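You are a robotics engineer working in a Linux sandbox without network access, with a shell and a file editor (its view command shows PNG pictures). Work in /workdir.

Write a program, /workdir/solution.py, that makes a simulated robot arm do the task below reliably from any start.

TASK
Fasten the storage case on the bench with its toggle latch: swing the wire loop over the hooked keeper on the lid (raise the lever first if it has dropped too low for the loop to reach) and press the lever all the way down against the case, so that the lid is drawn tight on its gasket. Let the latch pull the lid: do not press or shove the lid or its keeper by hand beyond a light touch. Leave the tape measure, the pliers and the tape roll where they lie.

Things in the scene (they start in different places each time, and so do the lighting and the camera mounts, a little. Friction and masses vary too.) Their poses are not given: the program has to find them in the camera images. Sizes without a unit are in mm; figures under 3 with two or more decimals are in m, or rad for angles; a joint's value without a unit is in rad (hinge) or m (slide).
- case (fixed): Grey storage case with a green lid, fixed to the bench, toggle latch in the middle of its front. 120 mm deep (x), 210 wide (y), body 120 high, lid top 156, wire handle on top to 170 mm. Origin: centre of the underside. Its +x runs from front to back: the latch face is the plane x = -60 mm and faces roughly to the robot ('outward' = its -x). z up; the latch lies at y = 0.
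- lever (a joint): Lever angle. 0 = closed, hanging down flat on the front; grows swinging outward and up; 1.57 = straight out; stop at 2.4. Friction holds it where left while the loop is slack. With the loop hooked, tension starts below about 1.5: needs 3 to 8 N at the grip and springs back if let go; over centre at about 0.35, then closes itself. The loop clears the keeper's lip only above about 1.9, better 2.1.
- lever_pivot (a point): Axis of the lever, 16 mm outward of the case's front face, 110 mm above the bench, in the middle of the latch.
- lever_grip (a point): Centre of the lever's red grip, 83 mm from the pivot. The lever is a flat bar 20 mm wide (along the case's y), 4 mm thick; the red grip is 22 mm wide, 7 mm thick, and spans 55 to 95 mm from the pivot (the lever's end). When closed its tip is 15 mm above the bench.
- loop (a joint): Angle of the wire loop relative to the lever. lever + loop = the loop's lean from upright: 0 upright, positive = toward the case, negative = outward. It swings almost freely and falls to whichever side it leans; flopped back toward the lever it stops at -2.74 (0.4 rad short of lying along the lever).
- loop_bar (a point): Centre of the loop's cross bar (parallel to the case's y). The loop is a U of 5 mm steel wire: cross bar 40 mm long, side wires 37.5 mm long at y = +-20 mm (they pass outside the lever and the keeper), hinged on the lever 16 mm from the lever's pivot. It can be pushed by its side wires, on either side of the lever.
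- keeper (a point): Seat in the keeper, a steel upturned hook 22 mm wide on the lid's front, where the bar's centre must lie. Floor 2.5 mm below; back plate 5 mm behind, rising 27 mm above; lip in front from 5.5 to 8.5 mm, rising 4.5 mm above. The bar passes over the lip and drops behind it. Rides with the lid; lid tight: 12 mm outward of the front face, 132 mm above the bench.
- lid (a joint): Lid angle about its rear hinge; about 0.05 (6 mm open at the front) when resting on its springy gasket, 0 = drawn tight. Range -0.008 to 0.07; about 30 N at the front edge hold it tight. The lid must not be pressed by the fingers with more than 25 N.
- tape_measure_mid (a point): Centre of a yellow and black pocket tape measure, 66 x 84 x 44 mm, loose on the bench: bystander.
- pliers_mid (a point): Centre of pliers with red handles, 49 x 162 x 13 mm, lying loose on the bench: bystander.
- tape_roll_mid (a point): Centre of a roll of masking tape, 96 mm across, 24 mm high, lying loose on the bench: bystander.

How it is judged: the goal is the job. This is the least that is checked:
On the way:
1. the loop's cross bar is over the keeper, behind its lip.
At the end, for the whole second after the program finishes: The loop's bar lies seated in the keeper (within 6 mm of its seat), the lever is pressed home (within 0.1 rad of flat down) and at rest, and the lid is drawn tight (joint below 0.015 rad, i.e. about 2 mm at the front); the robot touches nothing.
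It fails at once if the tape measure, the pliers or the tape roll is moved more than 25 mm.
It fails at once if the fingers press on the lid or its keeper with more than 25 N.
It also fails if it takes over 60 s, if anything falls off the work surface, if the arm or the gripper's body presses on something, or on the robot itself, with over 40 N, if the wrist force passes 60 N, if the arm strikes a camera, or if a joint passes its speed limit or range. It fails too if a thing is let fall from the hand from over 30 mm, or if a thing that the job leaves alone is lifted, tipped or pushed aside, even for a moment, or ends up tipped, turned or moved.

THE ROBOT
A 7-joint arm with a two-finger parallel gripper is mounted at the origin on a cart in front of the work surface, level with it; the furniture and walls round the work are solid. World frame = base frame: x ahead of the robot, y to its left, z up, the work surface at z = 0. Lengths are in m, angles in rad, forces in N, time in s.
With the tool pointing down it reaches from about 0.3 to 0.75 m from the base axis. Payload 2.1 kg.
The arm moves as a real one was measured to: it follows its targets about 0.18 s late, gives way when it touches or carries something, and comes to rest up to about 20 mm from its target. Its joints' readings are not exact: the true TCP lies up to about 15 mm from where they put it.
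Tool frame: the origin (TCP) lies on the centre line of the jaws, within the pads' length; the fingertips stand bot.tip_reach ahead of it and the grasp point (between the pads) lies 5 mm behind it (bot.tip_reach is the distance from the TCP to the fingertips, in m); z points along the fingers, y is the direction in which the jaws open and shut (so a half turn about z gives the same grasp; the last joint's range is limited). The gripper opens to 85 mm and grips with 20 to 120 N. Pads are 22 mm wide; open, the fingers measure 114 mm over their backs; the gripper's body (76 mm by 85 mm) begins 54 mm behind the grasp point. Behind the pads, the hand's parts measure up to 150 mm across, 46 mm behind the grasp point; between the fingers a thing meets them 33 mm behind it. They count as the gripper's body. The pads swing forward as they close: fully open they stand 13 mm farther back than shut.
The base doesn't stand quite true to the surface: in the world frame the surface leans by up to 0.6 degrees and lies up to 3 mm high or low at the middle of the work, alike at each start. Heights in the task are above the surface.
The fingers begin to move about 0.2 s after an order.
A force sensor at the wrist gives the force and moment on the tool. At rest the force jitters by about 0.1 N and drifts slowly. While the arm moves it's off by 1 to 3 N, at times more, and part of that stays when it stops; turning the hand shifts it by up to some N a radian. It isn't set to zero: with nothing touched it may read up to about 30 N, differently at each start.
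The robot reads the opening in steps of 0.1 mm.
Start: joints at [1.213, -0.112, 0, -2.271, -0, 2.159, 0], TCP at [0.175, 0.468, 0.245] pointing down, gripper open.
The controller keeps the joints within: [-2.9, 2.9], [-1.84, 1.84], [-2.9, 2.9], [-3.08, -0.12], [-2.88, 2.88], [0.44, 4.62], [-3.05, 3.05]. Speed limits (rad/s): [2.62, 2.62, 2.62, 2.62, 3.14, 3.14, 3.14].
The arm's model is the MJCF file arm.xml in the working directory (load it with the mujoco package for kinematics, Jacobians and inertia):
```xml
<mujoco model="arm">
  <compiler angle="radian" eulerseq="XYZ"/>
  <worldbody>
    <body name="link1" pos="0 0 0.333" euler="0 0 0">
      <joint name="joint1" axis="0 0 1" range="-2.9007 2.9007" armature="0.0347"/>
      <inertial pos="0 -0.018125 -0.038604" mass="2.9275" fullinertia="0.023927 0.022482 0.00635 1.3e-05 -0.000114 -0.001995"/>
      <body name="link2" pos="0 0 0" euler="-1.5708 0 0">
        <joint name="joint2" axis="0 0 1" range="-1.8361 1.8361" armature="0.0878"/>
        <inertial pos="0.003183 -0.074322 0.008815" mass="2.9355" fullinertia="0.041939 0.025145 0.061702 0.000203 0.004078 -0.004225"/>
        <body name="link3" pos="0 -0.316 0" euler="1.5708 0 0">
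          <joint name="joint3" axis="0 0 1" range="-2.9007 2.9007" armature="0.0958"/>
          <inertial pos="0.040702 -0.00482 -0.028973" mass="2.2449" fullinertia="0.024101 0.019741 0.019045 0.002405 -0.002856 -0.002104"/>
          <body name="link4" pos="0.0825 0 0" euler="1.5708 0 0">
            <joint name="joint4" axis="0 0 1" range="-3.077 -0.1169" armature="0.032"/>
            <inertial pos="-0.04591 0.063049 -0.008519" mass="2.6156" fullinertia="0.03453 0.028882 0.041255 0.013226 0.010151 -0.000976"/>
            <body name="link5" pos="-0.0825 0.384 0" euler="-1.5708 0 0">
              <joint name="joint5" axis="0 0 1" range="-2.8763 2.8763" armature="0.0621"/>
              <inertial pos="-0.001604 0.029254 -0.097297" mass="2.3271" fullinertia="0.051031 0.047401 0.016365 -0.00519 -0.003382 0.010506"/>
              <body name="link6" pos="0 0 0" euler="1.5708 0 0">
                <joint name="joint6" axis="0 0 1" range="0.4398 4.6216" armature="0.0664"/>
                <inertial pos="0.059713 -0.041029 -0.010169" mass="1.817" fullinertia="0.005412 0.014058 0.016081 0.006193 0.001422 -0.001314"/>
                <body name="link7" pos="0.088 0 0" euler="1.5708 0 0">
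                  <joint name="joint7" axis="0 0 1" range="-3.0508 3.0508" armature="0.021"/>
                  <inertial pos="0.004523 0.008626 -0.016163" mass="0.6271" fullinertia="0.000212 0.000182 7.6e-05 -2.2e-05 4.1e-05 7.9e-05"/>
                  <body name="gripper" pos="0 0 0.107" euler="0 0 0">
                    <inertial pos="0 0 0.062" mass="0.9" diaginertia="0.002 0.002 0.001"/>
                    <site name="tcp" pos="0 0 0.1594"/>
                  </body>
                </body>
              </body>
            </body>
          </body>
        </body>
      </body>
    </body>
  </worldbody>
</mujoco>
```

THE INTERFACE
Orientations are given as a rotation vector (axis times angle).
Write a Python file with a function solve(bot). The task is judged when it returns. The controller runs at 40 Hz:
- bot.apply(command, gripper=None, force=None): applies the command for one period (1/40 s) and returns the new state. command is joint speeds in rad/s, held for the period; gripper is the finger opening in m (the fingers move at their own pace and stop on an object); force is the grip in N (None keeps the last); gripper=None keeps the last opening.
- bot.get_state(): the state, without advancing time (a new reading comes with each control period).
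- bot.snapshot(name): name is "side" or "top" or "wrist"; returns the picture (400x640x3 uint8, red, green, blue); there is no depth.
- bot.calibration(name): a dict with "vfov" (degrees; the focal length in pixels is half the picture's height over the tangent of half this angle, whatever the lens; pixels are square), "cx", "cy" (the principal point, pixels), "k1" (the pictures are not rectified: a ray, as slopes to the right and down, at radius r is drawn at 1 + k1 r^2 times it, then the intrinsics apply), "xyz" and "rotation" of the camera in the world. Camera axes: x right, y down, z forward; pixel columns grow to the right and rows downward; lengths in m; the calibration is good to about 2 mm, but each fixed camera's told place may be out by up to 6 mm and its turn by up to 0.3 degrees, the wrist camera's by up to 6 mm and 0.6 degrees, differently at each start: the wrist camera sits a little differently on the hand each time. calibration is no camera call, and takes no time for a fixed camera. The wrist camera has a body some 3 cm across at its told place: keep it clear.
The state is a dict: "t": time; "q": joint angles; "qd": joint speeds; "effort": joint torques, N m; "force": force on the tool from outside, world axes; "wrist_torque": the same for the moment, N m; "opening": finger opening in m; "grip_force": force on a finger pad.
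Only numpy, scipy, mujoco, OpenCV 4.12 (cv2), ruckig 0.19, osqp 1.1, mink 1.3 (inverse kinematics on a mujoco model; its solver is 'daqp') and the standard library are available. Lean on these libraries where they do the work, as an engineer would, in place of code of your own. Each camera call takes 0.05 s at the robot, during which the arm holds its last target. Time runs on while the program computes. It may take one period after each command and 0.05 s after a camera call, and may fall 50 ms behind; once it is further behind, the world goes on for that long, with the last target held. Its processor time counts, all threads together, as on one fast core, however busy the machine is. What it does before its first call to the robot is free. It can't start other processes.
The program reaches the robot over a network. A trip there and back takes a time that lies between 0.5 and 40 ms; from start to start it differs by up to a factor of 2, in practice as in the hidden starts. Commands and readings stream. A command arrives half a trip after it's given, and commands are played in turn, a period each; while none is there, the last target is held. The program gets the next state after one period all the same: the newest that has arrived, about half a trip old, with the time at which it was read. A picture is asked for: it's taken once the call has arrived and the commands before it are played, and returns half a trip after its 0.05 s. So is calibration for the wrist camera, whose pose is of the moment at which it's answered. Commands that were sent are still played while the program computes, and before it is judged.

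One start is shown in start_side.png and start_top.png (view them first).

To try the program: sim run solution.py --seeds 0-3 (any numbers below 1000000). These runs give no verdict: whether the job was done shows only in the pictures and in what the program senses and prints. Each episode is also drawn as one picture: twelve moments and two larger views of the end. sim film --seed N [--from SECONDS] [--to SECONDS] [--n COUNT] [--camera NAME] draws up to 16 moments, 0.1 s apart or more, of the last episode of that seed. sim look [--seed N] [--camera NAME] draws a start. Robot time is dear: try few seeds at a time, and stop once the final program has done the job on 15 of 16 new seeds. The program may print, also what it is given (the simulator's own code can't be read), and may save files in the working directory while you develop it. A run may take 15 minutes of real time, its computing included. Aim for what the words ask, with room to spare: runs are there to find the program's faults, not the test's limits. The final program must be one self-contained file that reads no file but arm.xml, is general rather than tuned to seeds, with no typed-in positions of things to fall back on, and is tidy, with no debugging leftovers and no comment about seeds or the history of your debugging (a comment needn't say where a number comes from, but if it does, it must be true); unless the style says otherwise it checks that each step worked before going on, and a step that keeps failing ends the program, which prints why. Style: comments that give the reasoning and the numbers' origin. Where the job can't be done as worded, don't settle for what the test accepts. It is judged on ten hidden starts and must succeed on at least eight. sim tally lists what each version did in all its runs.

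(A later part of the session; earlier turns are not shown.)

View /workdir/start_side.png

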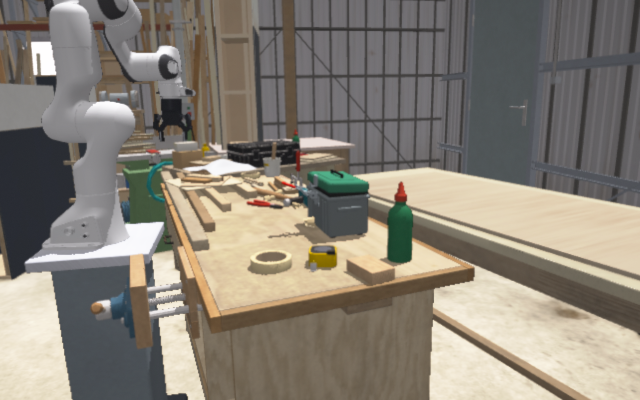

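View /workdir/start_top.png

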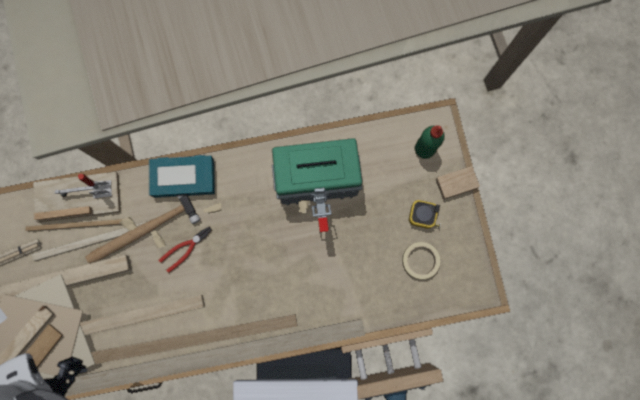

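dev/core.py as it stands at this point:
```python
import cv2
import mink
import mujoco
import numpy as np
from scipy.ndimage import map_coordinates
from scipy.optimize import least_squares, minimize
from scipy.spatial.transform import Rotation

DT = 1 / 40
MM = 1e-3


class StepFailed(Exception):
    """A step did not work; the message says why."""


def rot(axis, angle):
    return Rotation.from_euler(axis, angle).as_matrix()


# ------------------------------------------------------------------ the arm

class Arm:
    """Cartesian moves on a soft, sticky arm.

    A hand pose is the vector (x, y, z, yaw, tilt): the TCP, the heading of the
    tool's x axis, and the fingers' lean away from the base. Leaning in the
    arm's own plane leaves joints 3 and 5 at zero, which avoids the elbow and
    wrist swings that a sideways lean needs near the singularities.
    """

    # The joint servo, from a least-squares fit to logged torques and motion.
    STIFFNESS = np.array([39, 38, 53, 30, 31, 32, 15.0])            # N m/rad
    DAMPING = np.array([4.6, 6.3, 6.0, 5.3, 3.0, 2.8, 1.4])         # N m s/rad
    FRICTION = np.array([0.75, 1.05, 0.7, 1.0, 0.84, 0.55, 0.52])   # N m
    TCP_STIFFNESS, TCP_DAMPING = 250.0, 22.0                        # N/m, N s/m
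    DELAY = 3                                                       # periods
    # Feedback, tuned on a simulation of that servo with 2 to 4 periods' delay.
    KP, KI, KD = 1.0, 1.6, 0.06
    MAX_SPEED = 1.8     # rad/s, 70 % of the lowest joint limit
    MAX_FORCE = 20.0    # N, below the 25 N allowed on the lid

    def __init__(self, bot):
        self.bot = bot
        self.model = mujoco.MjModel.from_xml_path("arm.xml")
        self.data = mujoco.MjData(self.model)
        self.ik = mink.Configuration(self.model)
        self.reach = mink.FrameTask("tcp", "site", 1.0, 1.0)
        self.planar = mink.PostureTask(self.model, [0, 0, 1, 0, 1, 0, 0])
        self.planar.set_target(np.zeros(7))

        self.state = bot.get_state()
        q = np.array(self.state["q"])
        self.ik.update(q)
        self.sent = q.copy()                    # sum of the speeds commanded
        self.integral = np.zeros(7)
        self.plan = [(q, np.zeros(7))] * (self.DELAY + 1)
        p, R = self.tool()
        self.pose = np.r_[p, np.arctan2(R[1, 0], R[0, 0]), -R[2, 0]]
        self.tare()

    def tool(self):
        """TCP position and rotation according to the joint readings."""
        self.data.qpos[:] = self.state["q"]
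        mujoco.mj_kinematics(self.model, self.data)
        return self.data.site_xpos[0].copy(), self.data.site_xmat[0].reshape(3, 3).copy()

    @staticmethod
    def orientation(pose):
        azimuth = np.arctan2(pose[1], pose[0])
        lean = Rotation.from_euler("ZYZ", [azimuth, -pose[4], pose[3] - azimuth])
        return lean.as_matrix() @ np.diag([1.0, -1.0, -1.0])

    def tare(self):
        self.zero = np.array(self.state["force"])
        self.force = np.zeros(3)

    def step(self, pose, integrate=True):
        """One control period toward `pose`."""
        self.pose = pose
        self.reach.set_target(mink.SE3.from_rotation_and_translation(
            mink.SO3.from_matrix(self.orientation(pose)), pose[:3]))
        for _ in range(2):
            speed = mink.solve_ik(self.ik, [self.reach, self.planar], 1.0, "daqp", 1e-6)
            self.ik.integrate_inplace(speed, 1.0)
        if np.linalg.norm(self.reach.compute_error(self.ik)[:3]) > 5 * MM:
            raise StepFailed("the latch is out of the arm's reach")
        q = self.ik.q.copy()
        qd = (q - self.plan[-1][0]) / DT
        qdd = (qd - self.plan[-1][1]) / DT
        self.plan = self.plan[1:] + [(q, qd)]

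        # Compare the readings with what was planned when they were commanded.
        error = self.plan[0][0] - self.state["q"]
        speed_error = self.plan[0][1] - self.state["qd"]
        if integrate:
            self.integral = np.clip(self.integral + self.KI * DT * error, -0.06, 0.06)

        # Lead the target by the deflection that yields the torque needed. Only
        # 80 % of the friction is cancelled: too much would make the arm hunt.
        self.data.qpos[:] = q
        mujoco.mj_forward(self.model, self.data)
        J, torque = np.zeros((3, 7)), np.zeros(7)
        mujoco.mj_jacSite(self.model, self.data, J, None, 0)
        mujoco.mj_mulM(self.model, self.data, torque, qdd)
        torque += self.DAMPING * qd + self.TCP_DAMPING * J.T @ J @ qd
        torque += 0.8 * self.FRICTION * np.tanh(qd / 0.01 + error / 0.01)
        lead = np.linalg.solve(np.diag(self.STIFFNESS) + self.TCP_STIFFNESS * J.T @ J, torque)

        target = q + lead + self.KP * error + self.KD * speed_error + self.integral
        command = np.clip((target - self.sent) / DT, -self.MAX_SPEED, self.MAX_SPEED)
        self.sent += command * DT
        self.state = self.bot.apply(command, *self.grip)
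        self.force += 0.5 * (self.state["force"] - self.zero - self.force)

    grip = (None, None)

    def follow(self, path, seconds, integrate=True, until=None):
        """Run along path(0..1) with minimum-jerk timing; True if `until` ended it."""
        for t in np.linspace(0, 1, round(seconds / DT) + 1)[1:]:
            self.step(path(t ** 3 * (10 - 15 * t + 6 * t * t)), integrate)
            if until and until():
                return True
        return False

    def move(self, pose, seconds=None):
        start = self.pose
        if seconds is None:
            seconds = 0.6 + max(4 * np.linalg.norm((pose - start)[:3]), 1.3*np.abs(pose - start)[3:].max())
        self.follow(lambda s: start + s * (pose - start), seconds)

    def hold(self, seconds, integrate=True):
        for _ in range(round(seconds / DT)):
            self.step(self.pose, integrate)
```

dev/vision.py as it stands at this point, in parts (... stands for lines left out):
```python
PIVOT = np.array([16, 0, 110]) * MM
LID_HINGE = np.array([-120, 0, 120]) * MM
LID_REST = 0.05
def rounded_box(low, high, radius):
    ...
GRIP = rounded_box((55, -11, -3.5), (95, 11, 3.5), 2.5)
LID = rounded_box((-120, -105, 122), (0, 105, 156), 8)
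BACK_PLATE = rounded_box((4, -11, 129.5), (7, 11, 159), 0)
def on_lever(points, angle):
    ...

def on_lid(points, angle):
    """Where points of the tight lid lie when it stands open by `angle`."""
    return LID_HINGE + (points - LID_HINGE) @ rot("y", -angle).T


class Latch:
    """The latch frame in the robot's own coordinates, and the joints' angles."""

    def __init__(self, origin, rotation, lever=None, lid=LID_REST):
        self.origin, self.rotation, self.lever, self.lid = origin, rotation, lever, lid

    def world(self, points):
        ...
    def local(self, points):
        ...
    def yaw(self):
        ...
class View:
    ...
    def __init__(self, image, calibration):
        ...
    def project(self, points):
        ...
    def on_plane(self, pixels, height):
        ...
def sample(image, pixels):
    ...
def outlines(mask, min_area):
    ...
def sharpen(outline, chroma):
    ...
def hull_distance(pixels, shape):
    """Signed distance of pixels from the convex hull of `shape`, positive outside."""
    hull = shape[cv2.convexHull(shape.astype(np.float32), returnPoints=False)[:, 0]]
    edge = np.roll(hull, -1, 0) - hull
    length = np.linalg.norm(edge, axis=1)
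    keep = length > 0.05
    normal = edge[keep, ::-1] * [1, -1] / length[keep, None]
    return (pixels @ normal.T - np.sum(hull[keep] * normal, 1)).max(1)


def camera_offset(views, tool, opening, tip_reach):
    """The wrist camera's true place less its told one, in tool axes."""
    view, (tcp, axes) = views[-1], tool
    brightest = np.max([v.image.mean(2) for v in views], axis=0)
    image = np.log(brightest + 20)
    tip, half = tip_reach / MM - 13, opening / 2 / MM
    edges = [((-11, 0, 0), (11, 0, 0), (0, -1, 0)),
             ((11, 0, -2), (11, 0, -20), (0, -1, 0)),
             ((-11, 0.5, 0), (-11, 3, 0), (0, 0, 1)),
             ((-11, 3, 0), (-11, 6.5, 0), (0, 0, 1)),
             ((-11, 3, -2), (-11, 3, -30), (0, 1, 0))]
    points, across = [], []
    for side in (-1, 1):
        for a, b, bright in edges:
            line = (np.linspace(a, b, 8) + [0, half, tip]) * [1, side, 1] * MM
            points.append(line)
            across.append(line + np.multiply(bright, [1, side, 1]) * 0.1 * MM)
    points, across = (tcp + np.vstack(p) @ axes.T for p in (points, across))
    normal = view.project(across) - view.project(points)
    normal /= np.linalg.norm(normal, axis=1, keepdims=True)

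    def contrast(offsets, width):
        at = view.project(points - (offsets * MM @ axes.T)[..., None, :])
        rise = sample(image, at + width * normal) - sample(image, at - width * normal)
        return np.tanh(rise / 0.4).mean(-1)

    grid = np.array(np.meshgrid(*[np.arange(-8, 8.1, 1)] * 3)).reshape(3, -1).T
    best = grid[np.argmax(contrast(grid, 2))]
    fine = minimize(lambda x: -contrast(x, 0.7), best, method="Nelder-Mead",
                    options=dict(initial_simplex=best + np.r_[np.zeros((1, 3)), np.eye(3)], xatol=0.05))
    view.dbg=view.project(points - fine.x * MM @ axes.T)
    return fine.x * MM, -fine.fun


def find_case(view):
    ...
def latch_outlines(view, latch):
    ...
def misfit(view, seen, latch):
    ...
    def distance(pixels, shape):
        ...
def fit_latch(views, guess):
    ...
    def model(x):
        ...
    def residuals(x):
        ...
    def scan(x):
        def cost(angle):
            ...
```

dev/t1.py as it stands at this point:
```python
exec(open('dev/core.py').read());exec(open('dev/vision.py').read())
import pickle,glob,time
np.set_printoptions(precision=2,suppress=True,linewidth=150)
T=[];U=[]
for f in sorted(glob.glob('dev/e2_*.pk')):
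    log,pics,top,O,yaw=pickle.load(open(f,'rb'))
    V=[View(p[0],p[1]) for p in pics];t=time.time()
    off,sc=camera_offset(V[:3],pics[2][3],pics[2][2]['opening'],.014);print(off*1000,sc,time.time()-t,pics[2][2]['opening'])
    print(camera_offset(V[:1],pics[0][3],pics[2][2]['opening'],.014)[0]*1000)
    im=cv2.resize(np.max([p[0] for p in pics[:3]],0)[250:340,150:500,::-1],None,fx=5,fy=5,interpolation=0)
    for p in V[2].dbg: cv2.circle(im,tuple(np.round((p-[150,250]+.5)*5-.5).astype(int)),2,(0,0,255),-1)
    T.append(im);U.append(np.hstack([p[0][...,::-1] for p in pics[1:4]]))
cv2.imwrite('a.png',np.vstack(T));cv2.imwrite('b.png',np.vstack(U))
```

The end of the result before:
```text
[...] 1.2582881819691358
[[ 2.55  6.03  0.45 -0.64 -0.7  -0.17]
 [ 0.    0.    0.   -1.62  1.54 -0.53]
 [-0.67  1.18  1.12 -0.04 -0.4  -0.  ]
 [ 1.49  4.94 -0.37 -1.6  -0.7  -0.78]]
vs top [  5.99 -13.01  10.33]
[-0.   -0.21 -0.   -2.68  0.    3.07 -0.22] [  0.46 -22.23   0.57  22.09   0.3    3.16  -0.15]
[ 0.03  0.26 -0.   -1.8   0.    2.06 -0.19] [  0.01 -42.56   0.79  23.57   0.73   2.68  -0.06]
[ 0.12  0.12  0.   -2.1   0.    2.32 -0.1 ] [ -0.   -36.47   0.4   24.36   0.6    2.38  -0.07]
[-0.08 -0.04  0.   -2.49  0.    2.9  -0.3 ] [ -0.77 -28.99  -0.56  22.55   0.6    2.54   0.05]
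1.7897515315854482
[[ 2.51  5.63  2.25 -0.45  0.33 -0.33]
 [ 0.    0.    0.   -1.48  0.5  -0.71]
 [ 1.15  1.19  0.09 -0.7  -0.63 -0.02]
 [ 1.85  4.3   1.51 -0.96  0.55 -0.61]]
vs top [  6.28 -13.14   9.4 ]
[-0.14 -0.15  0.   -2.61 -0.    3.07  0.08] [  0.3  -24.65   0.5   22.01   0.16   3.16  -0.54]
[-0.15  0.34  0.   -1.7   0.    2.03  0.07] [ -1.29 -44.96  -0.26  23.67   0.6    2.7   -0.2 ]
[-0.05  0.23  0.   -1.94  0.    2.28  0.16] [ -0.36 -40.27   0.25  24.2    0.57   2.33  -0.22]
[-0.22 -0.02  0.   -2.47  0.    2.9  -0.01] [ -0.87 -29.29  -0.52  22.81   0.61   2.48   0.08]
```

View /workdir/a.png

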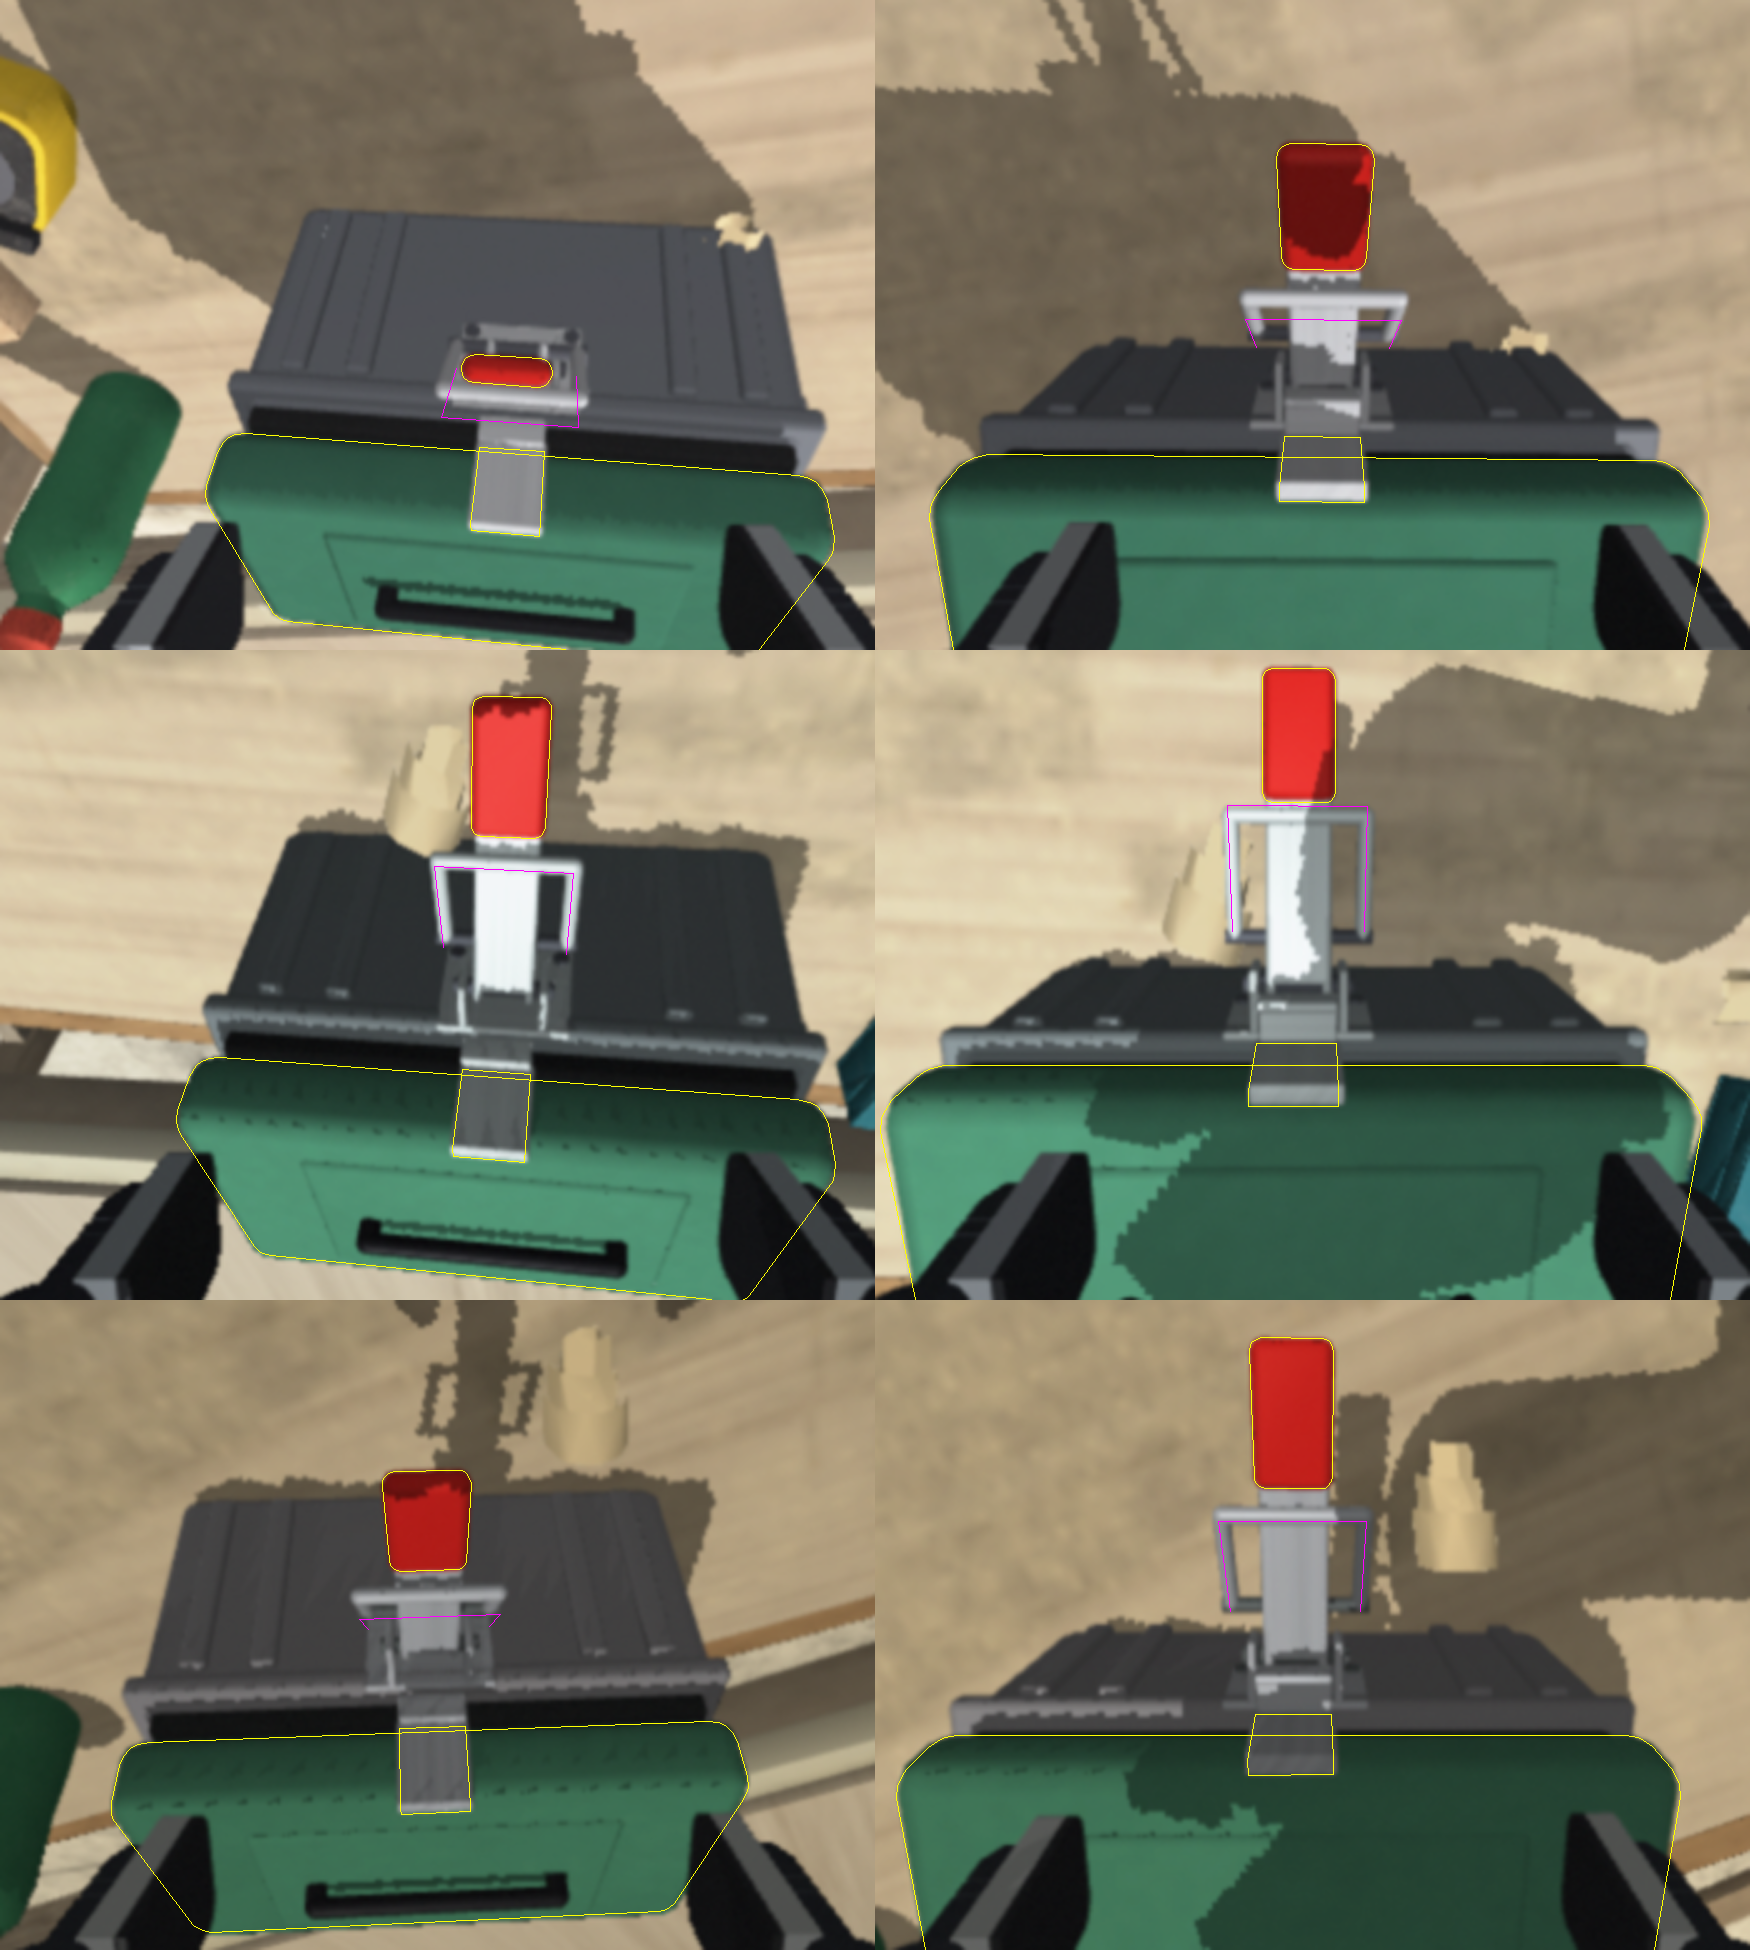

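```bash
cd /workdir; cat > solution.py <<'E'
"""Fasten the storage case with its toggle latch.

1. The top camera finds the case. The wrist camera, calibrated on the fingertips
   it can see, then measures the latch and the lever's angle.
2. If the lever is too low, the fingers take it by its edges and raise it.
3. The fingers straddle the lever and push the loop past upright, so that it
   falls against the keeper's back plate, behind the lip.
4. The shut fingers press the lever round its arc until it is home.

Each step is checked in a new picture and repeated if it did not work.
"""
import cv2
import mink
import mujoco
import numpy as np
from scipy.ndimage import map_coordinates
from scipy.optimize import least_squares, minimize
from scipy.spatial.transform import Rotation

DT = 1 / 40
MM = 1e-3


class StepFailed(Exception):
    """A step did not work; the message says why."""


def rot(axis, angle):
    return Rotation.from_euler(axis, angle).as_matrix()


def grid3(values):
    """All triples made of `values`, one per row."""
    return np.array(np.meshgrid(values, values, values)).reshape(3, -1).T


# -------------------------------------------------------------------- the arm

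class Arm:
    """Cartesian moves on a soft, sticky arm.

    A hand pose is the vector (x, y, z, yaw, tilt): the TCP, the heading of the
    tool's x axis, and the fingers' lean away from the base. Leaning in the
    arm's own plane leaves joints 3 and 5 at zero, which avoids the large elbow
    and wrist swings that a sideways lean needs near the singularities.
    """

    # The joint servo, rounded from least-squares fits to logged torques and motion.
    STIFFNESS = np.array([39, 38, 53, 30, 31, 32, 15.0])            # N m/rad
    DAMPING = np.array([4.6, 6.3, 6.0, 5.3, 3.0, 2.8, 1.4])         # N m s/rad
    FRICTION = np.array([0.75, 1.05, 0.7, 1.0, 0.84, 0.55, 0.52])   # N m
    TCP_STIFFNESS, TCP_DAMPING = 250.0, 22.0                        # N/m, N s/m
    DELAY = 3                                                       # periods
    # Feedback, tuned on a model of that servo with 2 to 4 periods of delay.
    KP, KI, KD = 1.0, 1.6, 0.06
    MAX_SPEED = 1.8     # rad/s, about 70 % of the lowest joint limit
    MAX_FORCE = 20.0    # N, under the 25 N allowed on the lid

    def __init__(self, bot):
        self.bot = bot
        self.model = mujoco.MjModel.from_xml_path("arm.xml")
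        self.data = mujoco.MjData(self.model)
        self.ik = mink.Configuration(self.model)
        self.reach = mink.FrameTask("tcp", "site", 1.0, 1.0)
        self.planar = mink.PostureTask(self.model, [0, 0, 1, 0, 1, 0, 0])
        self.planar.set_target(np.zeros(7))

        self.state = bot.get_state()
        q = np.array(self.state["q"])
        self.ik.update(q)
        self.sent = q.copy()        # the controller's target: the sum of our speeds
        self.integral = np.zeros(7)
        self.plan = [(q, np.zeros(7))] * (self.DELAY + 1)
        tcp, axes = self.tool()
        self.pose = np.r_[tcp, np.arctan2(axes[1, 0], axes[0, 0]), axes[2, 0]]
        self.opening = OPEN
        self.tare()

    def tool(self):
        """TCP position and axes according to the joint readings."""
        self.data.qpos[:] = self.state["q"]
        mujoco.mj_kinematics(self.model, self.data)
        return self.data.site_xpos[0].copy(), self.data.site_xmat[0].reshape(3, 3).copy()

    @staticmethod
    def orientation(pose):
        azimuth = np.arctan2(pose[1], pose[0])
        lean = Rotation.from_euler("ZYZ", [azimuth, -pose[4], pose[3] - azimuth])
        return lean.as_matrix() @ np.diag([1.0, -1.0, -1.0])

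    def tare(self):
        self.zero = np.array(self.state["force"])
        self.force = np.zeros(3)

    def step(self, pose, contact=False):
        """One control period toward `pose`.

        In contact the integrator is frozen, so the arm stays a spring of about
        1 N/mm and a few millimetres of error cost only a few newtons.
        """
        self.pose = pose
        self.reach.set_target(mink.SE3.from_rotation_and_translation(
            mink.SO3.from_matrix(self.orientation(pose)), pose[:3]))
        for _ in range(2):
            speed = mink.solve_ik(self.ik, [self.reach, self.planar], 1.0, "daqp", 1e-6)
            self.ik.integrate_inplace(speed, 1.0)
        if np.linalg.norm(self.reach.compute_error(self.ik)[:3]) > 5 * MM:
            raise StepFailed("the latch is out of the arm's reach")
        q = self.ik.q.copy()
        qd = (q - self.plan[-1][0]) / DT
        qdd = (qd - self.plan[-1][1]) / DT
        self.plan = self.plan[1:] + [(q, qd)]

        # The readings answer to the plan of DELAY periods ago.
        error = self.plan[0][0] - self.state["q"]
        speed_error = self.plan[0][1] - self.state["qd"]
        if not contact:
            self.integral = np.clip(self.integral + self.KI * DT * error, -0.06, 0.06)

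        # Lead the target by the deflection that yields the torque needed. Only
        # 80 % of the friction is cancelled: too much would make the arm hunt.
        self.data.qpos[:] = q
        mujoco.mj_forward(self.model, self.data)
        J, torque = np.zeros((3, 7)), np.zeros(7)
        mujoco.mj_jacSite(self.model, self.data, J, None, 0)
        mujoco.mj_mulM(self.model, self.data, torque, qdd)
        torque += self.DAMPING * qd + self.TCP_DAMPING * J.T @ J @ qd
        torque += 0.8 * self.FRICTION * np.tanh(qd / 0.01 + error / 0.01)
        lead = np.linalg.solve(np.diag(self.STIFFNESS) + self.TCP_STIFFNESS * J.T @ J, torque)

        target = q + lead + self.KP * error + self.KD * speed_error + self.integral
        command = np.clip((target - self.sent) / DT, -self.MAX_SPEED, self.MAX_SPEED)
        self.sent += command * DT
        self.state = self.bot.apply(command, self.opening, GRIP_FORCE)
        self.force += 0.5 * (self.state["force"] - self.zero - self.force)

    def follow(self, path, seconds, contact=False, until=None, limit=MAX_FORCE):
        """Run along path(0..1) with minimum-jerk timing, or until `until()`."""
        for t in np.linspace(0, 1, round(seconds / DT) + 1)[1:]:
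            self.step(path(t ** 3 * (10 - 15 * t + 6 * t * t)), contact)
            if np.linalg.norm(self.force) > limit:
                raise StepFailed(f"the hand met more than {limit:.0f} N")
            if until and until():
                return

    def move(self, pose, seconds=None, **options):
        """Straight move; by default at a mean of under 0.25 m/s and 0.8 rad/s."""
        start, change = self.pose, pose - self.pose
        if seconds is None:
            seconds = 0.6 + max(4 * np.linalg.norm(change[:3]), 1.3 * np.abs(change[3:]).max())
        self.follow(lambda s: start + s * change, seconds, **options)

    def hold(self, seconds, **options):
        self.move(self.pose, seconds, **options)

    def set_fingers(self, opening, **options):
        """Order an opening and wait for the fingers to get there or to stop."""
        self.opening = opening
        if abs(self.state["opening"] - opening) < 1.5 * MM:
            return
        self.hold(0.3, **options)       # they start 0.2 s after the order
        for _ in range(20):
            before = self.state["opening"]
            self.hold(0.1, **options)
            if abs(self.state["opening"] - before) < 0.3 * MM:
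                return


OPEN = 85 * MM
GRIP_FORCE = 20.0           # N, the least: the lever has to turn between the pads
PAD_HALF_WIDTH = 11 * MM
PAD_RETREAT = 13 * MM       # how much farther back the pads stand when fully open


# ------------------------------------------------------------------ the latch
# Latch frame: origin at the foot of the case's front face, x outward, z up.
# Sizes are the task's, except where marked as measured in wrist pictures.

def rounded_box(low, high, radius):
    """Points whose convex hull is a box with rounded edges (arguments in mm)."""
    normals = grid3([-1, -0.45, -1e-6, 1e-6, 0.45, 1] if radius else [-1.0, 1.0])
    normals = normals[np.abs(normals).max(axis=1) == 1]
    normals /= np.linalg.norm(normals, axis=1, keepdims=True)
    centres = np.where(normals > 0, np.subtract(high, radius), np.add(low, radius))
    return (centres + radius * normals) * MM


PIVOT = np.array([16, 0, 110]) * MM
GRIP = rounded_box((55, -11, -3.5), (95, 11, 3.5), 3.3)         # radius measured
GRIP_POINT = np.array([83, 0, 0]) * MM
GRIP_HALF_THICKNESS = 3.5 * MM
LOOP_HINGE = np.array([16, 0, -3]) * MM                         # the -3 measured
LOOP_LENGTH = 37.5 * MM
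LOOP_STOP = -2.74
LID = rounded_box((-121, -107, 123.5), (1, 107, 156), 9.5)      # measured
LID_HINGE = np.array([-120, 0, 120]) * MM                       # the body's rear top edge
LID_REST = 0.05
BACK_PLATE = rounded_box((3, -11, 129.5), (7, 11, 159), 0)      # thickness measured


def on_lever(points, angle):
    """Lever coordinates (along, across, out of its outer face) to the latch frame."""
    return PIVOT + points @ rot("y", np.pi / 2 - angle).T


def on_lid(points, angle):
    """Where points of the tight lid lie when it stands open by `angle`."""
    return LID_HINGE + (points - LID_HINGE) @ rot("y", -angle).T


def loop_bar(lever, lean):
    return on_lever(LOOP_HINGE, lever) + LOOP_LENGTH * np.array([-np.sin(lean), 0, np.cos(lean)])


class Latch:
    """The latch frame in the robot's own coordinates, and the joints' angles."""

    def __init__(self, origin, rotation, lever=None, lid=LID_REST):
        self.origin, self.rotation, self.lever, self.lid = origin, rotation, lever, lid

    def world(self, points):
        return self.origin + points @ self.rotation.T

    def local(self, points):
        return (points - self.origin) @ self.rotation

    def hand(self, point, tilt=0.0, reach=0.0):
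        """Hand pose, jaws across the lever, with `point` lying `reach` ahead of the TCP."""
        yaw = np.arctan2(-self.rotation[1, 0], -self.rotation[0, 0])
        pose = np.r_[self.world(np.asarray(point)), yaw, tilt]
        pose[:3] -= reach * Arm.orientation(pose)[:, 2]
        return pose


# --------------------------------------------------------------------- vision

class View:
    """A picture with the camera's pose and lens, and its red and green parts."""

    def __init__(self, bot, camera):
        image, calibration = bot.snapshot(camera), bot.calibration(camera)
        self.image = cv2.GaussianBlur(image.astype(np.float32), (0, 0), 0.7)
        self.focal = image.shape[0] / 2 / np.tan(np.radians(calibration["vfov"]) / 2)
        self.centre = np.array([calibration["cx"], calibration["cy"]])
        self.k1 = calibration["k1"]
        self.position = np.array(calibration["xyz"])
        self.rotation = Rotation.from_rotvec(calibration["rotation"]).as_matrix()
        self.fingertips = None      # wrist pictures: pixels of the open pads' corners
        # Colour as a share of brightness holds up in shadow and under lens glare.
        r, g, b = cv2.split(self.image)
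        self.green, self.red = g - np.maximum(r, b), r - np.maximum(g, b)
        self.is_green = self.green > 0.08 * g + 2
        self.is_red = self.red > 0.25 * r + 6

    def project(self, points):
        p = (points - self.position) @ self.rotation
        slope = p[..., :2] / p[..., 2:]
        stretch = 1 + self.k1 * np.sum(slope ** 2, axis=-1, keepdims=True)
        return self.centre + self.focal * slope * stretch

    def on_plane(self, pixels, height):
        K = np.array([[self.focal, 0, self.centre[0]], [0, self.focal, self.centre[1]], [0, 0, 1]])
        slope = cv2.undistortPoints(pixels[:, None], K, np.array([self.k1, 0, 0, 0]))[:, 0]
        rays = np.c_[slope, np.ones(len(slope))] @ self.rotation.T
        return self.position + rays * (height - self.position[2]) / rays[:, 2:]


def sample(image, pixels):
    return map_coordinates(image, [pixels[..., 1], pixels[..., 0]], order=1, mode="nearest")


def outlines(mask, min_area):
    found, _ = cv2.findContours(mask.astype(np.uint8), cv2.RETR_EXTERNAL, cv2.CHAIN_APPROX_NONE)
    return [c[:, 0].astype(float) for c in found if cv2.contourArea(c) >= min_area]


def sharpen(outline, colour):
    """Move an outline onto the steepest colour change, whatever the threshold was."""
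    tangent = np.roll(outline, -2, axis=0) - np.roll(outline, 2, axis=0)
    normal = tangent[:, ::-1] * [1, -1] / (np.linalg.norm(tangent, axis=1, keepdims=True) + 1e-9)
    steps = np.arange(-3, 3.01, 0.5)
    profile = sample(colour, outline[:, None] + steps[:, None] * normal[:, None])
    weight = np.diff(profile, axis=1) ** 4 + 1e-9
    return outline + normal * (weight @ (steps[:-1] + 0.25) / weight.sum(axis=1))[:, None]


def hull_distance(pixels, shape):
    """Signed distance of pixels from the convex hull of `shape`, positive outside."""
    hull = shape[cv2.convexHull(shape.astype(np.float32), returnPoints=False)[:, 0]]
    edge = np.roll(hull, -1, axis=0) - hull
    length = np.linalg.norm(edge, axis=1)
    keep = length > 0.05
    normal = edge[keep, ::-1] * [1, -1] / length[keep, None]
    return (pixels @ normal.T - np.sum(hull[keep] * normal, axis=1)).max(axis=1)


def find_case(view):
    """Rough latch frame from the lid's top, as the top camera sees it."""
    for outline in outlines(view.is_green, 1000):
        points = view.on_plane(outline, 156 * MM)[:, :2] / MM
        centre, size, angle = cv2.minAreaRect(points.astype(np.float32))
        if abs(max(size) - 210) < 25 and abs(min(size) - 120) < 25:
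            yaw = np.radians(angle + (90 if size[0] > size[1] else 0))
            yaw = (yaw + np.pi / 2) % np.pi - np.pi / 2     # the front faces the robot
            rotation = rot("z", yaw + np.pi)
            return Latch((np.r_[centre, 0] + 60 * rotation[:, 0]) * MM, rotation)
    raise StepFailed("the top camera shows no green lid of the right size")


def camera_offset(views, tool, pad_corner):
    """The wrist camera's true place less its told one, in tool axes.

    The told place is out by up to 6 mm, the whole clearance beside the lever.
    The open pads stand still in the picture at a known place on the hand, so
    the camera is shifted until their edges fit. Keeping each pixel's brightest
    value over several views sets the dark pads against a light ground.
    `tool` is the hand's pose in the last view.
    """
    view, (tcp, axes) = views[-1], tool
    image = np.log(np.max([v.image.mean(axis=2) for v in views], axis=0) + 20)
    # (from, to, brighter side) in mm from the tip corner nearest the camera. As
    # measured, a pad is 3 mm of black rubber on a grey plate, 7 mm in all.
    edges = [((0, 0, 0), (20, 0, 0), (0, -1, 0)),
             ((0, 0.5, 0), (0, 3, 0), (0, 0, 1)),
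             ((0, 3, 0), (0, 6.5, 0), (0, 0, 1)),
             ((0, 3, -2), (0, 3, -30), (0, 1, 0))]
    points, beside = [], []
    for mirror in ([1, 1, 1], [1, -1, 1]):
        for start, end, bright in edges:
            line = pad_corner + np.linspace(start, end, 8) * MM
            points.append(line * mirror)
            beside.append((line + np.multiply(bright, 0.1 * MM)) * mirror)
    points, beside = (tcp + np.vstack(p) @ axes.T for p in (points, beside))
    normal = view.project(beside) - view.project(points)
    normal /= np.linalg.norm(normal, axis=1, keepdims=True)

    def contrast(offsets, width):
        at = view.project(points - (offsets * MM @ axes.T)[..., None, :])
        rise = sample(image, at + width * normal) - sample(image, at - width * normal)
        return np.tanh(rise / 0.4).mean(axis=-1)

    offsets = grid3(np.arange(-9.0, 9.1))
    best = offsets[np.argmax(contrast(offsets, 2.0))]
    fine = minimize(lambda x: -contrast(x, 0.7), best, method="Nelder-Mead",
                    options=dict(initial_simplex=best + np.eye(4, 3), xatol=0.05))
    if -fine.fun < 0.25:        # a true fit scores about twice this
        raise StepFailed("the wrist camera does not show the fingertips")
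    return fine.x * MM


class Sighting:
    """The outlines of the red grip and the green lid in one wrist picture."""

    def __init__(self, view, guess):
        self.view = view
        # The pliers and the bottle's cap are red too: take the blob on the grip's
        # arc. 50 pixels cover the 25 mm by which the first guess can be out.
        self.angles = np.linspace(0, 2.4, 25)
        self.arc = view.project(guess.world(np.array(
            [on_lever(GRIP.mean(axis=0), a) for a in self.angles])))
        reds = outlines(view.is_red, 80)
        gaps = [np.linalg.norm(self.arc - c.mean(axis=0), axis=1).min() for c in reds]
        if not reds or min(gaps) > 50:
            raise StepFailed("the wrist camera does not show the red grip")
        self.grip = sharpen(reds[np.argmin(gaps)], view.red)[::2]

        shape = view.project(guess.world(on_lid(LID, LID_REST)))
        greens = [sharpen(c, view.green) for c in outlines(view.is_green, 300)
                  if hull_distance(c.mean(axis=0)[None], shape)[0] < 10]
        if not greens:
            raise StepFailed("the wrist camera does not show the green lid")
        lid = np.vstack(greens)
        # Drop the stretches where the fingers, not the lid, may make the outline.
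        (left, top), (right, _) = view.fingertips
        between = (lid[:, 0] > left + 20) & (lid[:, 0] < right - 20)
        self.lid = lid[lid[:, 1] < top + np.where(between, 15, -6)][::2]

    def misfit(self, latch):
        """Pixel distances of the outlines from the model's; the keeper notches the lid's."""
        def distance(pixels, shape):
            return hull_distance(pixels, self.view.project(latch.world(shape)))
        return (distance(self.grip, on_lever(GRIP, latch.lever)),
                np.maximum(distance(self.lid, on_lid(LID, latch.lid)),
                           -distance(self.lid, on_lid(BACK_PLATE, latch.lid))))


def fit(sightings, model, x, prior):
    """Robust fit of model(x), a latch for each sighting, from the start value x."""
    def misfits(x):
        return [r for s, latch in zip(sightings, model(x)) for r in s.misfit(latch)]

    # A gentle loss draws the model in from afar, a hard one then drops clutter.
    for loss, pixels in (("soft_l1", 3.0), ("cauchy", 1.0)):
        x = least_squares(lambda x: np.concatenate(misfits(x) + [prior(x)]), x,
                          loss=loss, f_scale=pixels, ftol=1e-4, max_nfev=30).x
    if min(np.mean(np.abs(r) < 1.5) for r in misfits(x)) < 0.55:
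        raise StepFailed("the latch's model does not fit the wrist picture")
    return model(x)


def rough_lever(sightings):
    costs = sum(np.sum((s.arc - s.grip.mean(axis=0)) ** 2, axis=1) for s in sightings)
    return sightings[0].angles[np.argmin(costs)]


def fit_latch(views, guesses):
    """The latch's frame in each view, and the lever angle common to them.

    The joint readings' error changes with the arm's posture (by 6 mm between
    the two viewpoints, as measured), so each view gets a frame of its own,
    to be used for work at that view's tilt of the hand.
    """
    sightings = [Sighting(v, g) for v, g in zip(views, guesses)]

    def model(x):       # lever, then shift and turn per view, in mm and 0.01 rad
        latches = []
        for guess, change in zip(guesses, x[1:].reshape(-1, 6)):
            heading = np.arctan2(guess.rotation[1, 0], guess.rotation[0, 0])
            rotation = Rotation.from_rotvec(change[3:] / 100).as_matrix() @ rot("z", heading)
            origin = guess.world(PIVOT) + change[:3] * MM - rotation @ PIVOT
            latches.append(Latch(origin, rotation, x[0] / 100))
        return latches

    def upright(x):     # the case stands level, which one view alone barely shows
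        return np.tile(x[1:].reshape(-1, 6)[:, 3:5].ravel() / 2, 8)

    return fit(sightings, model, np.r_[100 * rough_lever(sightings), np.zeros(6 * len(views))], upright)


def fit_joints(view, known):
    """Lever and lid angles, seen from the very pose in which `known` was measured."""
    sightings = [Sighting(view, known)]
    return fit(sightings, lambda x: [Latch(known.origin, known.rotation, *(x / 100))],
               np.array([100 * rough_lever(sightings), 2.0]), lambda x: [])[0]


def loop_is_hooked(view, latch):
    """Whether the bar rests on the keeper's back plate, which is behind the lip.

    There, and nowhere else, its ends hide the green lid on both sides of the
    keeper: compare 14 to 19 mm from the middle with 28 to 33 mm, past its ends.
    """
    plate = on_lid(np.array([9.5, 0, 143]) * MM, latch.lid)     # 7 mm + the wire's radius
    lean = np.arcsin((on_lever(LOOP_HINGE, latch.lever)[0] - plate[0]) / LOOP_LENGTH)

    def green(centre, nearest):
        ys = np.arange(nearest, nearest + 5.1)
        points = centre + np.outer(np.r_[-ys, ys], [0, MM, 0])
        return sample(view.green, view.project(latch.world(points))).reshape(2, -1).mean(axis=1)

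    for rise in np.arange(-4, 4.1):
        centre = loop_bar(latch.lever, lean) + [0, 0, rise * MM]
        lid = green(centre, 28)
        if np.all(lid > 5) and np.all(green(centre, 14) < 0.4 * lid):
            return True
    return False


# -------------------------------------------------------------------- the job

# Viewpoints (TCP in the latch frame, tilt). Both show the whole latch and the
# lid's front corners clear of the fingers, from 60 mm above the highest part.
ABOVE = (np.array([5, 0, 240]) * MM, 0.0)
FRONT = (np.array([90, 0, 240]) * MM, 0.6)
HOVER_HEIGHT = 215 * MM     # TCP; the fingertips then clear a fully raised lever by 20 mm
LEVER_HIGH = 2.2            # midway between the 2.1 advised and the stop, less a little
LEVER_HIGH_ENOUGH = 2.08
LEVER_WITHIN_GRASP = 0.9    # any lower, and a finger from above would land on the loop
TRIES = 3
LAST_START = 48.0           # s; a step and its check take up to 10 of the 60 s


class Job:
    def __init__(self, bot):
        self.bot = bot
        self.arm = Arm(bot)
        self.pad_corner = np.array([-PAD_HALF_WIDTH, self.arm.state["opening"] / 2,
                                    bot.tip_reach - PAD_RETREAT])
        self.offset = None              # of the wrist camera
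        self.above = self.front = None  # the latch as measured from each viewpoint
        self.view_poses = {}
        self.hooked = False

    # ---- looking

    def photograph(self, pose):
        self.arm.opening = OPEN
        self.arm.move(pose)
        self.arm.set_fingers(OPEN)
        self.arm.hold(0.4)      # come to rest: the picture and its pose are 0.05 s apart
        self.arm.tare()
        return View(self.bot, "wrist"), self.arm.tool()

    def corrected(self, view, tool):
        tcp, axes = tool
        view.position += axes @ self.offset
        view.fingertips = view.project(tcp + self.pad_corner * [[1, 1, 1], [1, -1, 1]] @ axes.T)
        return view

    def look(self, viewpoint):
        return self.corrected(*self.photograph(self.view_poses[viewpoint]))

    def survey(self):
        """Find the latch. From one viewpoint alone the grip may move along the
        line of sight, which hides the lever's angle; from two it cannot."""
        rough = find_case(View(self.bot, "top"))
        self.view_poses = {"front": rough.hand(*FRONT), "above": rough.hand(*ABOVE)}
        first = View(self.bot, "wrist")
        front, above = (self.photograph(self.view_poses[name]) for name in ("front", "above"))
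        self.offset = camera_offset([first, front[0], above[0]], above[1], self.pad_corner)
        views = [self.corrected(*front), self.corrected(*above)]
        self.front, self.above = fit_latch(views, [rough, rough])
        self.hooked = loop_is_hooked(views[0], self.front)
        self.lever = self.above.lever
        self.view_poses = {"front": self.front.hand(*FRONT), "above": self.above.hand(*ABOVE)}

    def check_lever(self):
        self.above, = fit_latch([self.look("above")], [self.above])
        self.lever = self.above.lever

    def check_loop(self):
        view = self.look("front")
        self.front, = fit_latch([view], [self.front])
        self.lever = self.front.lever
        self.hooked = loop_is_hooked(view, self.front)

    def check_fastened(self):
        seen = fit_joints(self.look("front"), self.front)
        self.lever = seen.lever
        return seen.lid

    # ---- handling

    def come_down(self, pose, opening):
        """Lower the upright hand to `pose`, a finger on either side of the lever."""
        self.arm.opening = opening
        self.arm.move(self.hover(pose))
        self.arm.move(pose, 1.2, limit=10)
        self.arm.hold(0.3, limit=10)

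    def hover(self, pose):
        return np.r_[pose[:2], self.above.origin[2] + HOVER_HEIGHT, pose[3:]]

    def raise_lever(self):
        """Take the grip by its edges and carry it up its arc, the hand upright."""
        if self.lever < LEVER_WITHIN_GRASP:
            raise StepFailed(f"the lever hangs too low to take from above ({self.lever:.2f} rad)")
        arm, start = self.arm, self.lever

        def arc(s):
            return self.above.hand(on_lever(GRIP_POINT, start + s * (LEVER_HIGH - start)))

        try:
            self.come_down(arc(0), 55 * MM)
            arm.set_fingers(0.0, contact=True)
            if abs(arm.state["opening"] - 22 * MM) > 4 * MM:
                raise StepFailed("the fingers did not close on the 22 mm grip")
            arm.follow(arc, 0.8 + 1.5 * (LEVER_HIGH - start), contact=True)
            arm.hold(0.3, contact=True)
        finally:
            arm.set_fingers(45 * MM, contact=True, limit=np.inf)
            arm.move(self.hover(arm.pose), limit=np.inf)

    def swing_loop(self):
        """Straddle the lever behind the loop and push it over by its corners.

        At 34 mm the pads clear the grip and the keeper by 6 mm a side, and
        cover the side wires at 20 mm from the middle.
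        """
        arm, reach = self.arm, self.bot.tip_reach
        bar = loop_bar(self.lever, self.lever + LOOP_STOP)
        height = bar[2] - 8 * MM        # of the fingertips: the bar only rises from here
        behind = bar[0] + PAD_HALF_WIDTH + 13 * MM
        # With the pads' edge 5 mm past the hinge the loop leans 0.2 to 0.35 rad: 7 mm
        # beyond its tipping point and as far short of jamming on the back plate.
        past = on_lever(LOOP_HINGE, self.lever)[0] - 5 * MM + PAD_HALF_WIDTH
        try:
            self.come_down(self.above.hand([behind, 0, height], reach=reach), 44 * MM)
            arm.set_fingers(34 * MM, limit=10)
            arm.move(self.above.hand([past, 0, height], reach=reach), 1.5, limit=10)
            arm.hold(0.3, limit=10)
        finally:
            arm.move(self.hover(arm.pose), limit=np.inf)

    def press_pose(self, angle, gap=0.0):
        """The shut fingertips' leading edge on the grip's outer face, or `gap` off it.

        The hand leans further as the lever goes down, to keep its 76 mm body
        some 25 mm off the latch when the tips are down against the case.
        """
        tilt = np.interp(angle, [0.6, 2.2], [FRONT[1], 0.25])
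        standoff = GRIP_HALF_THICKNESS + PAD_HALF_WIDTH * np.hypot(np.cos(angle + tilt), 0.1)
        tip = on_lever(GRIP_POINT + [0, 0, standoff + gap], angle)
        return self.front.hand(tip, tilt, self.bot.tip_reach)

    def press_lever(self):
        """Push the lever round its arc, over centre, until the case stops it."""
        arm, start = self.arm, self.lever
        outward = self.front.rotation[:, 0]
        arm.set_fingers(0.0)
        arm.move(self.press_pose(start, 15 * MM))
        arm.tare()
        try:
            arm.move(self.press_pose(start), 0.6, contact=True)
            arm.follow(lambda s: self.press_pose(start + s * (0.1 - start)), 1 + 1.6 * start, contact=True)
            # Past centre the lever runs ahead by itself: follow it until it pushes back.
            arm.move(self.press_pose(0.0, -12 * MM), 1.5, contact=True,
                     until=lambda: arm.force @ outward > 6)
        finally:
            arm.move(arm.pose + np.r_[outward * 35 * MM, 0, 0], limit=np.inf)

    # ---- the sequence

    def attempt(self, action):
        """Try an action; the picture taken after it decides whether it worked."""
        if self.arm.state["t"] > LAST_START:
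            raise StepFailed("there is no time left for another try")
        try:
            action()
        except StepFailed as reason:
            print(f"{action.__name__} was broken off: {reason}")

    def hook_loop(self):
        raises = swings = 0
        while not self.hooked:
            if self.lever < LEVER_HIGH_ENOUGH:
                if raises == TRIES:
                    raise StepFailed(f"the lever stays too low ({self.lever:.2f} rad)")
                raises += 1
                self.attempt(self.raise_lever)
                self.check_lever()
                print(f"lever raised to {self.lever:.2f} rad")
            else:
                if swings == TRIES:
                    raise StepFailed("the loop does not stay over the keeper")
                swings += 1
                self.attempt(self.swing_loop)
                self.check_loop()
                print(f"loop {'is' if self.hooked else 'is not'} over the keeper")

    def close_latch(self):
        for _ in range(TRIES):
            self.attempt(self.press_lever)
            lid = self.check_fastened()
            print(f"lever at {self.lever:.2f} rad, lid at {lid:.3f} rad")
            if self.lever < 0.08:
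                # With the hand away, only the seated loop can hold the lid down.
                if lid > 0.015:
                    raise StepFailed("the lever is down but the lid is not drawn tight")
                return
        raise StepFailed("the lever does not stay down")

    def run(self):
        self.survey()
        print(f"lever found at {self.lever:.2f} rad")
        self.hook_loop()
        self.close_latch()
        print("the case is fastened")


def solve(bot):
    try:
        Job(bot).run()
    except StepFailed as reason:
        print(f"giving up: {reason}")
E
cat > dev/rec.py <<'E'
exec(open('solution.py').read())
import pickle,os
np.set_printoptions(precision=1,suppress=True,linewidth=170)
EXTRA=True
def solve(bot):
    log=[];pics=[];extra=[]
    class B:
        tip_reach=bot.tip_reach
        get_state=staticmethod(bot.get_state);apply=staticmethod(bot.apply)
        def snapshot(s,n): s.im=bot.snapshot(n);return s.im
        def calibration(s,n): c=bot.calibration(n);pics.append((s.im,c,j.arm.state,j.arm.tool()));return c
    j=Job(B());a=j.arm;st=a.step;ph=['']
    def step(p,c=False): st(p,c);log.append(dict(a.state,pose=p,tool=a.tool(),F=a.force.copy(),ph=ph[0]))
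    a.step=step
    def wrap(n):
        f=getattr(j,n)
        def g(*x):
            ph[0]=n;i=len(log);r=f(*x);F=np.array([l['F'] for l in log[i:]])
            print(f'   [{n} t={a.state["t"]:.1f} maxF={np.linalg.norm(F,axis=1).max():.1f}]',j.offset*1e3 if n=='survey' else '',j.above.world(PIVOT)*1e3,j.front.world(PIVOT)*1e3,round(j.lever,3));return r
        g.__name__=n;setattr(j,n,g)
    for n in 'survey check_lever check_loop check_fastened raise_lever swing_loop press_lever'.split(): wrap(n)
    if EXTRA:
        mv=a.move
        def move(p,seconds=None,**o):
            if o.get('limit')==np.inf and p is not a.pose or (ph[0]=='swing_loop' and seconds==1.5) or (ph[0]=='press_lever' and seconds==.6): extra.append(bot.snapshot('wrist'))
            mv(p,seconds,**o)
        a.move=move
        fo=a.follow
        def follow(path,seconds,**o):
            if path.__name__=='arc': extra.append(bot.snapshot('wrist'))
            fo(path,seconds,**o)
        a.follow=follow
    try: j.run()
    except StepFailed as r: print('giving up',r)
    n=len([f for f in os.listdir('dev') if f.startswith('r_')]);print('saved',n)
    pickle.dump((log,pics,extra,[(l.origin,l.rotation) for l in (j.above,j.front) if l]),open(f'dev/r_{n}.pk','wb'))
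E
cat > dev/t4.py <<'E'
exec(open('solution.py').read())
import pickle,glob,time
np.set_printoptions(precision=2,suppress=True,linewidth=150)
class B:
    def __init__(s,p):s.p=p
    def snapshot(s,n):return s.p[0]
    def calibration(s,n):return s.p[1]
for f in sorted(glob.glob('dev/e2_*.pk')):
    log,pics,top,O,yaw=pickle.load(open(f,'rb'));t=time.time()
    V=[View(B(p),'') for p in pics];pc=np.array([-.011,.0427,.001])
    off=camera_offset(V[:3],pics[2][3],pc)
    for v,p in zip(V,pics):
        tt,R=p[3];v.position+=R@off;v.fingertips=v.project(tt+pc*[[1,1,1],[1,-1,1]]@R.T)
    g=find_case(View(B(top[::-1]),''))
    Ls=fit_latch(V[1:3],[g,g]);print(off*1e3,time.time()-t,loop_is_hooked(V[1],Ls[0]))
    for L in Ls+fit_latch(V[1:2],Ls[:1])+fit_latch(V[2:3],Ls[1:]): print((L.world(PIVOT)-g.world(PIVOT))*1e3,L.rotation[:2,2]*100,L.lever)
    s=fit_joints(V[1],Ls[0]);print(s.lever,s.lid)
E
OMP_NUM_THREADS=1 python dev/t4.py
```

```text
[-6.67  2.71 -1.19] 0.4372560977935791 False
[15.27 -0.47 11.58] [-1.9  -0.24] 2.24843297926819
[12.32 -6.37 10.42] [1.35 0.67] 2.24843297926819
[15.14 -0.5  11.72] [-0.82 -0.23] 2.2370563248582873
[12.28 -6.37 10.61] [1.08 0.68] 2.2519215110235336
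2.2482493467714986 0.05005978421700836
[0.3  0.67 4.38] 0.4970102310180664 False
[ 7.98 -6.12 11.71] [-1.22  0.44] 1.2715461561873114
[  6.36 -12.1   11.21] [1.16 1.3 ] 1.2715461561873114
[ 8.09 -6.13 11.65] [-1.06  0.49] 1.2656207813312286
[  6.49 -12.07  10.94] [1.   1.22] 1.2791913572919373
1.2699892918940192 0.050009040802569384
[-5.36 -2.76 -2.52] 0.33939218521118164 False
[ 8.27 -5.86 11.97] [-0.34  0.56] 1.799190816749083
[  6.16 -11.54  10.28] [0.38 1.38] 1.799190816749083
[ 8.27 -5.86 11.96] [-0.52  0.6 ] 1.801361207712848
[  6.23 -11.58  10.11] [0.36 1.41] 1.7922639188865577
1.7993567481612793 0.04978340841690345
```

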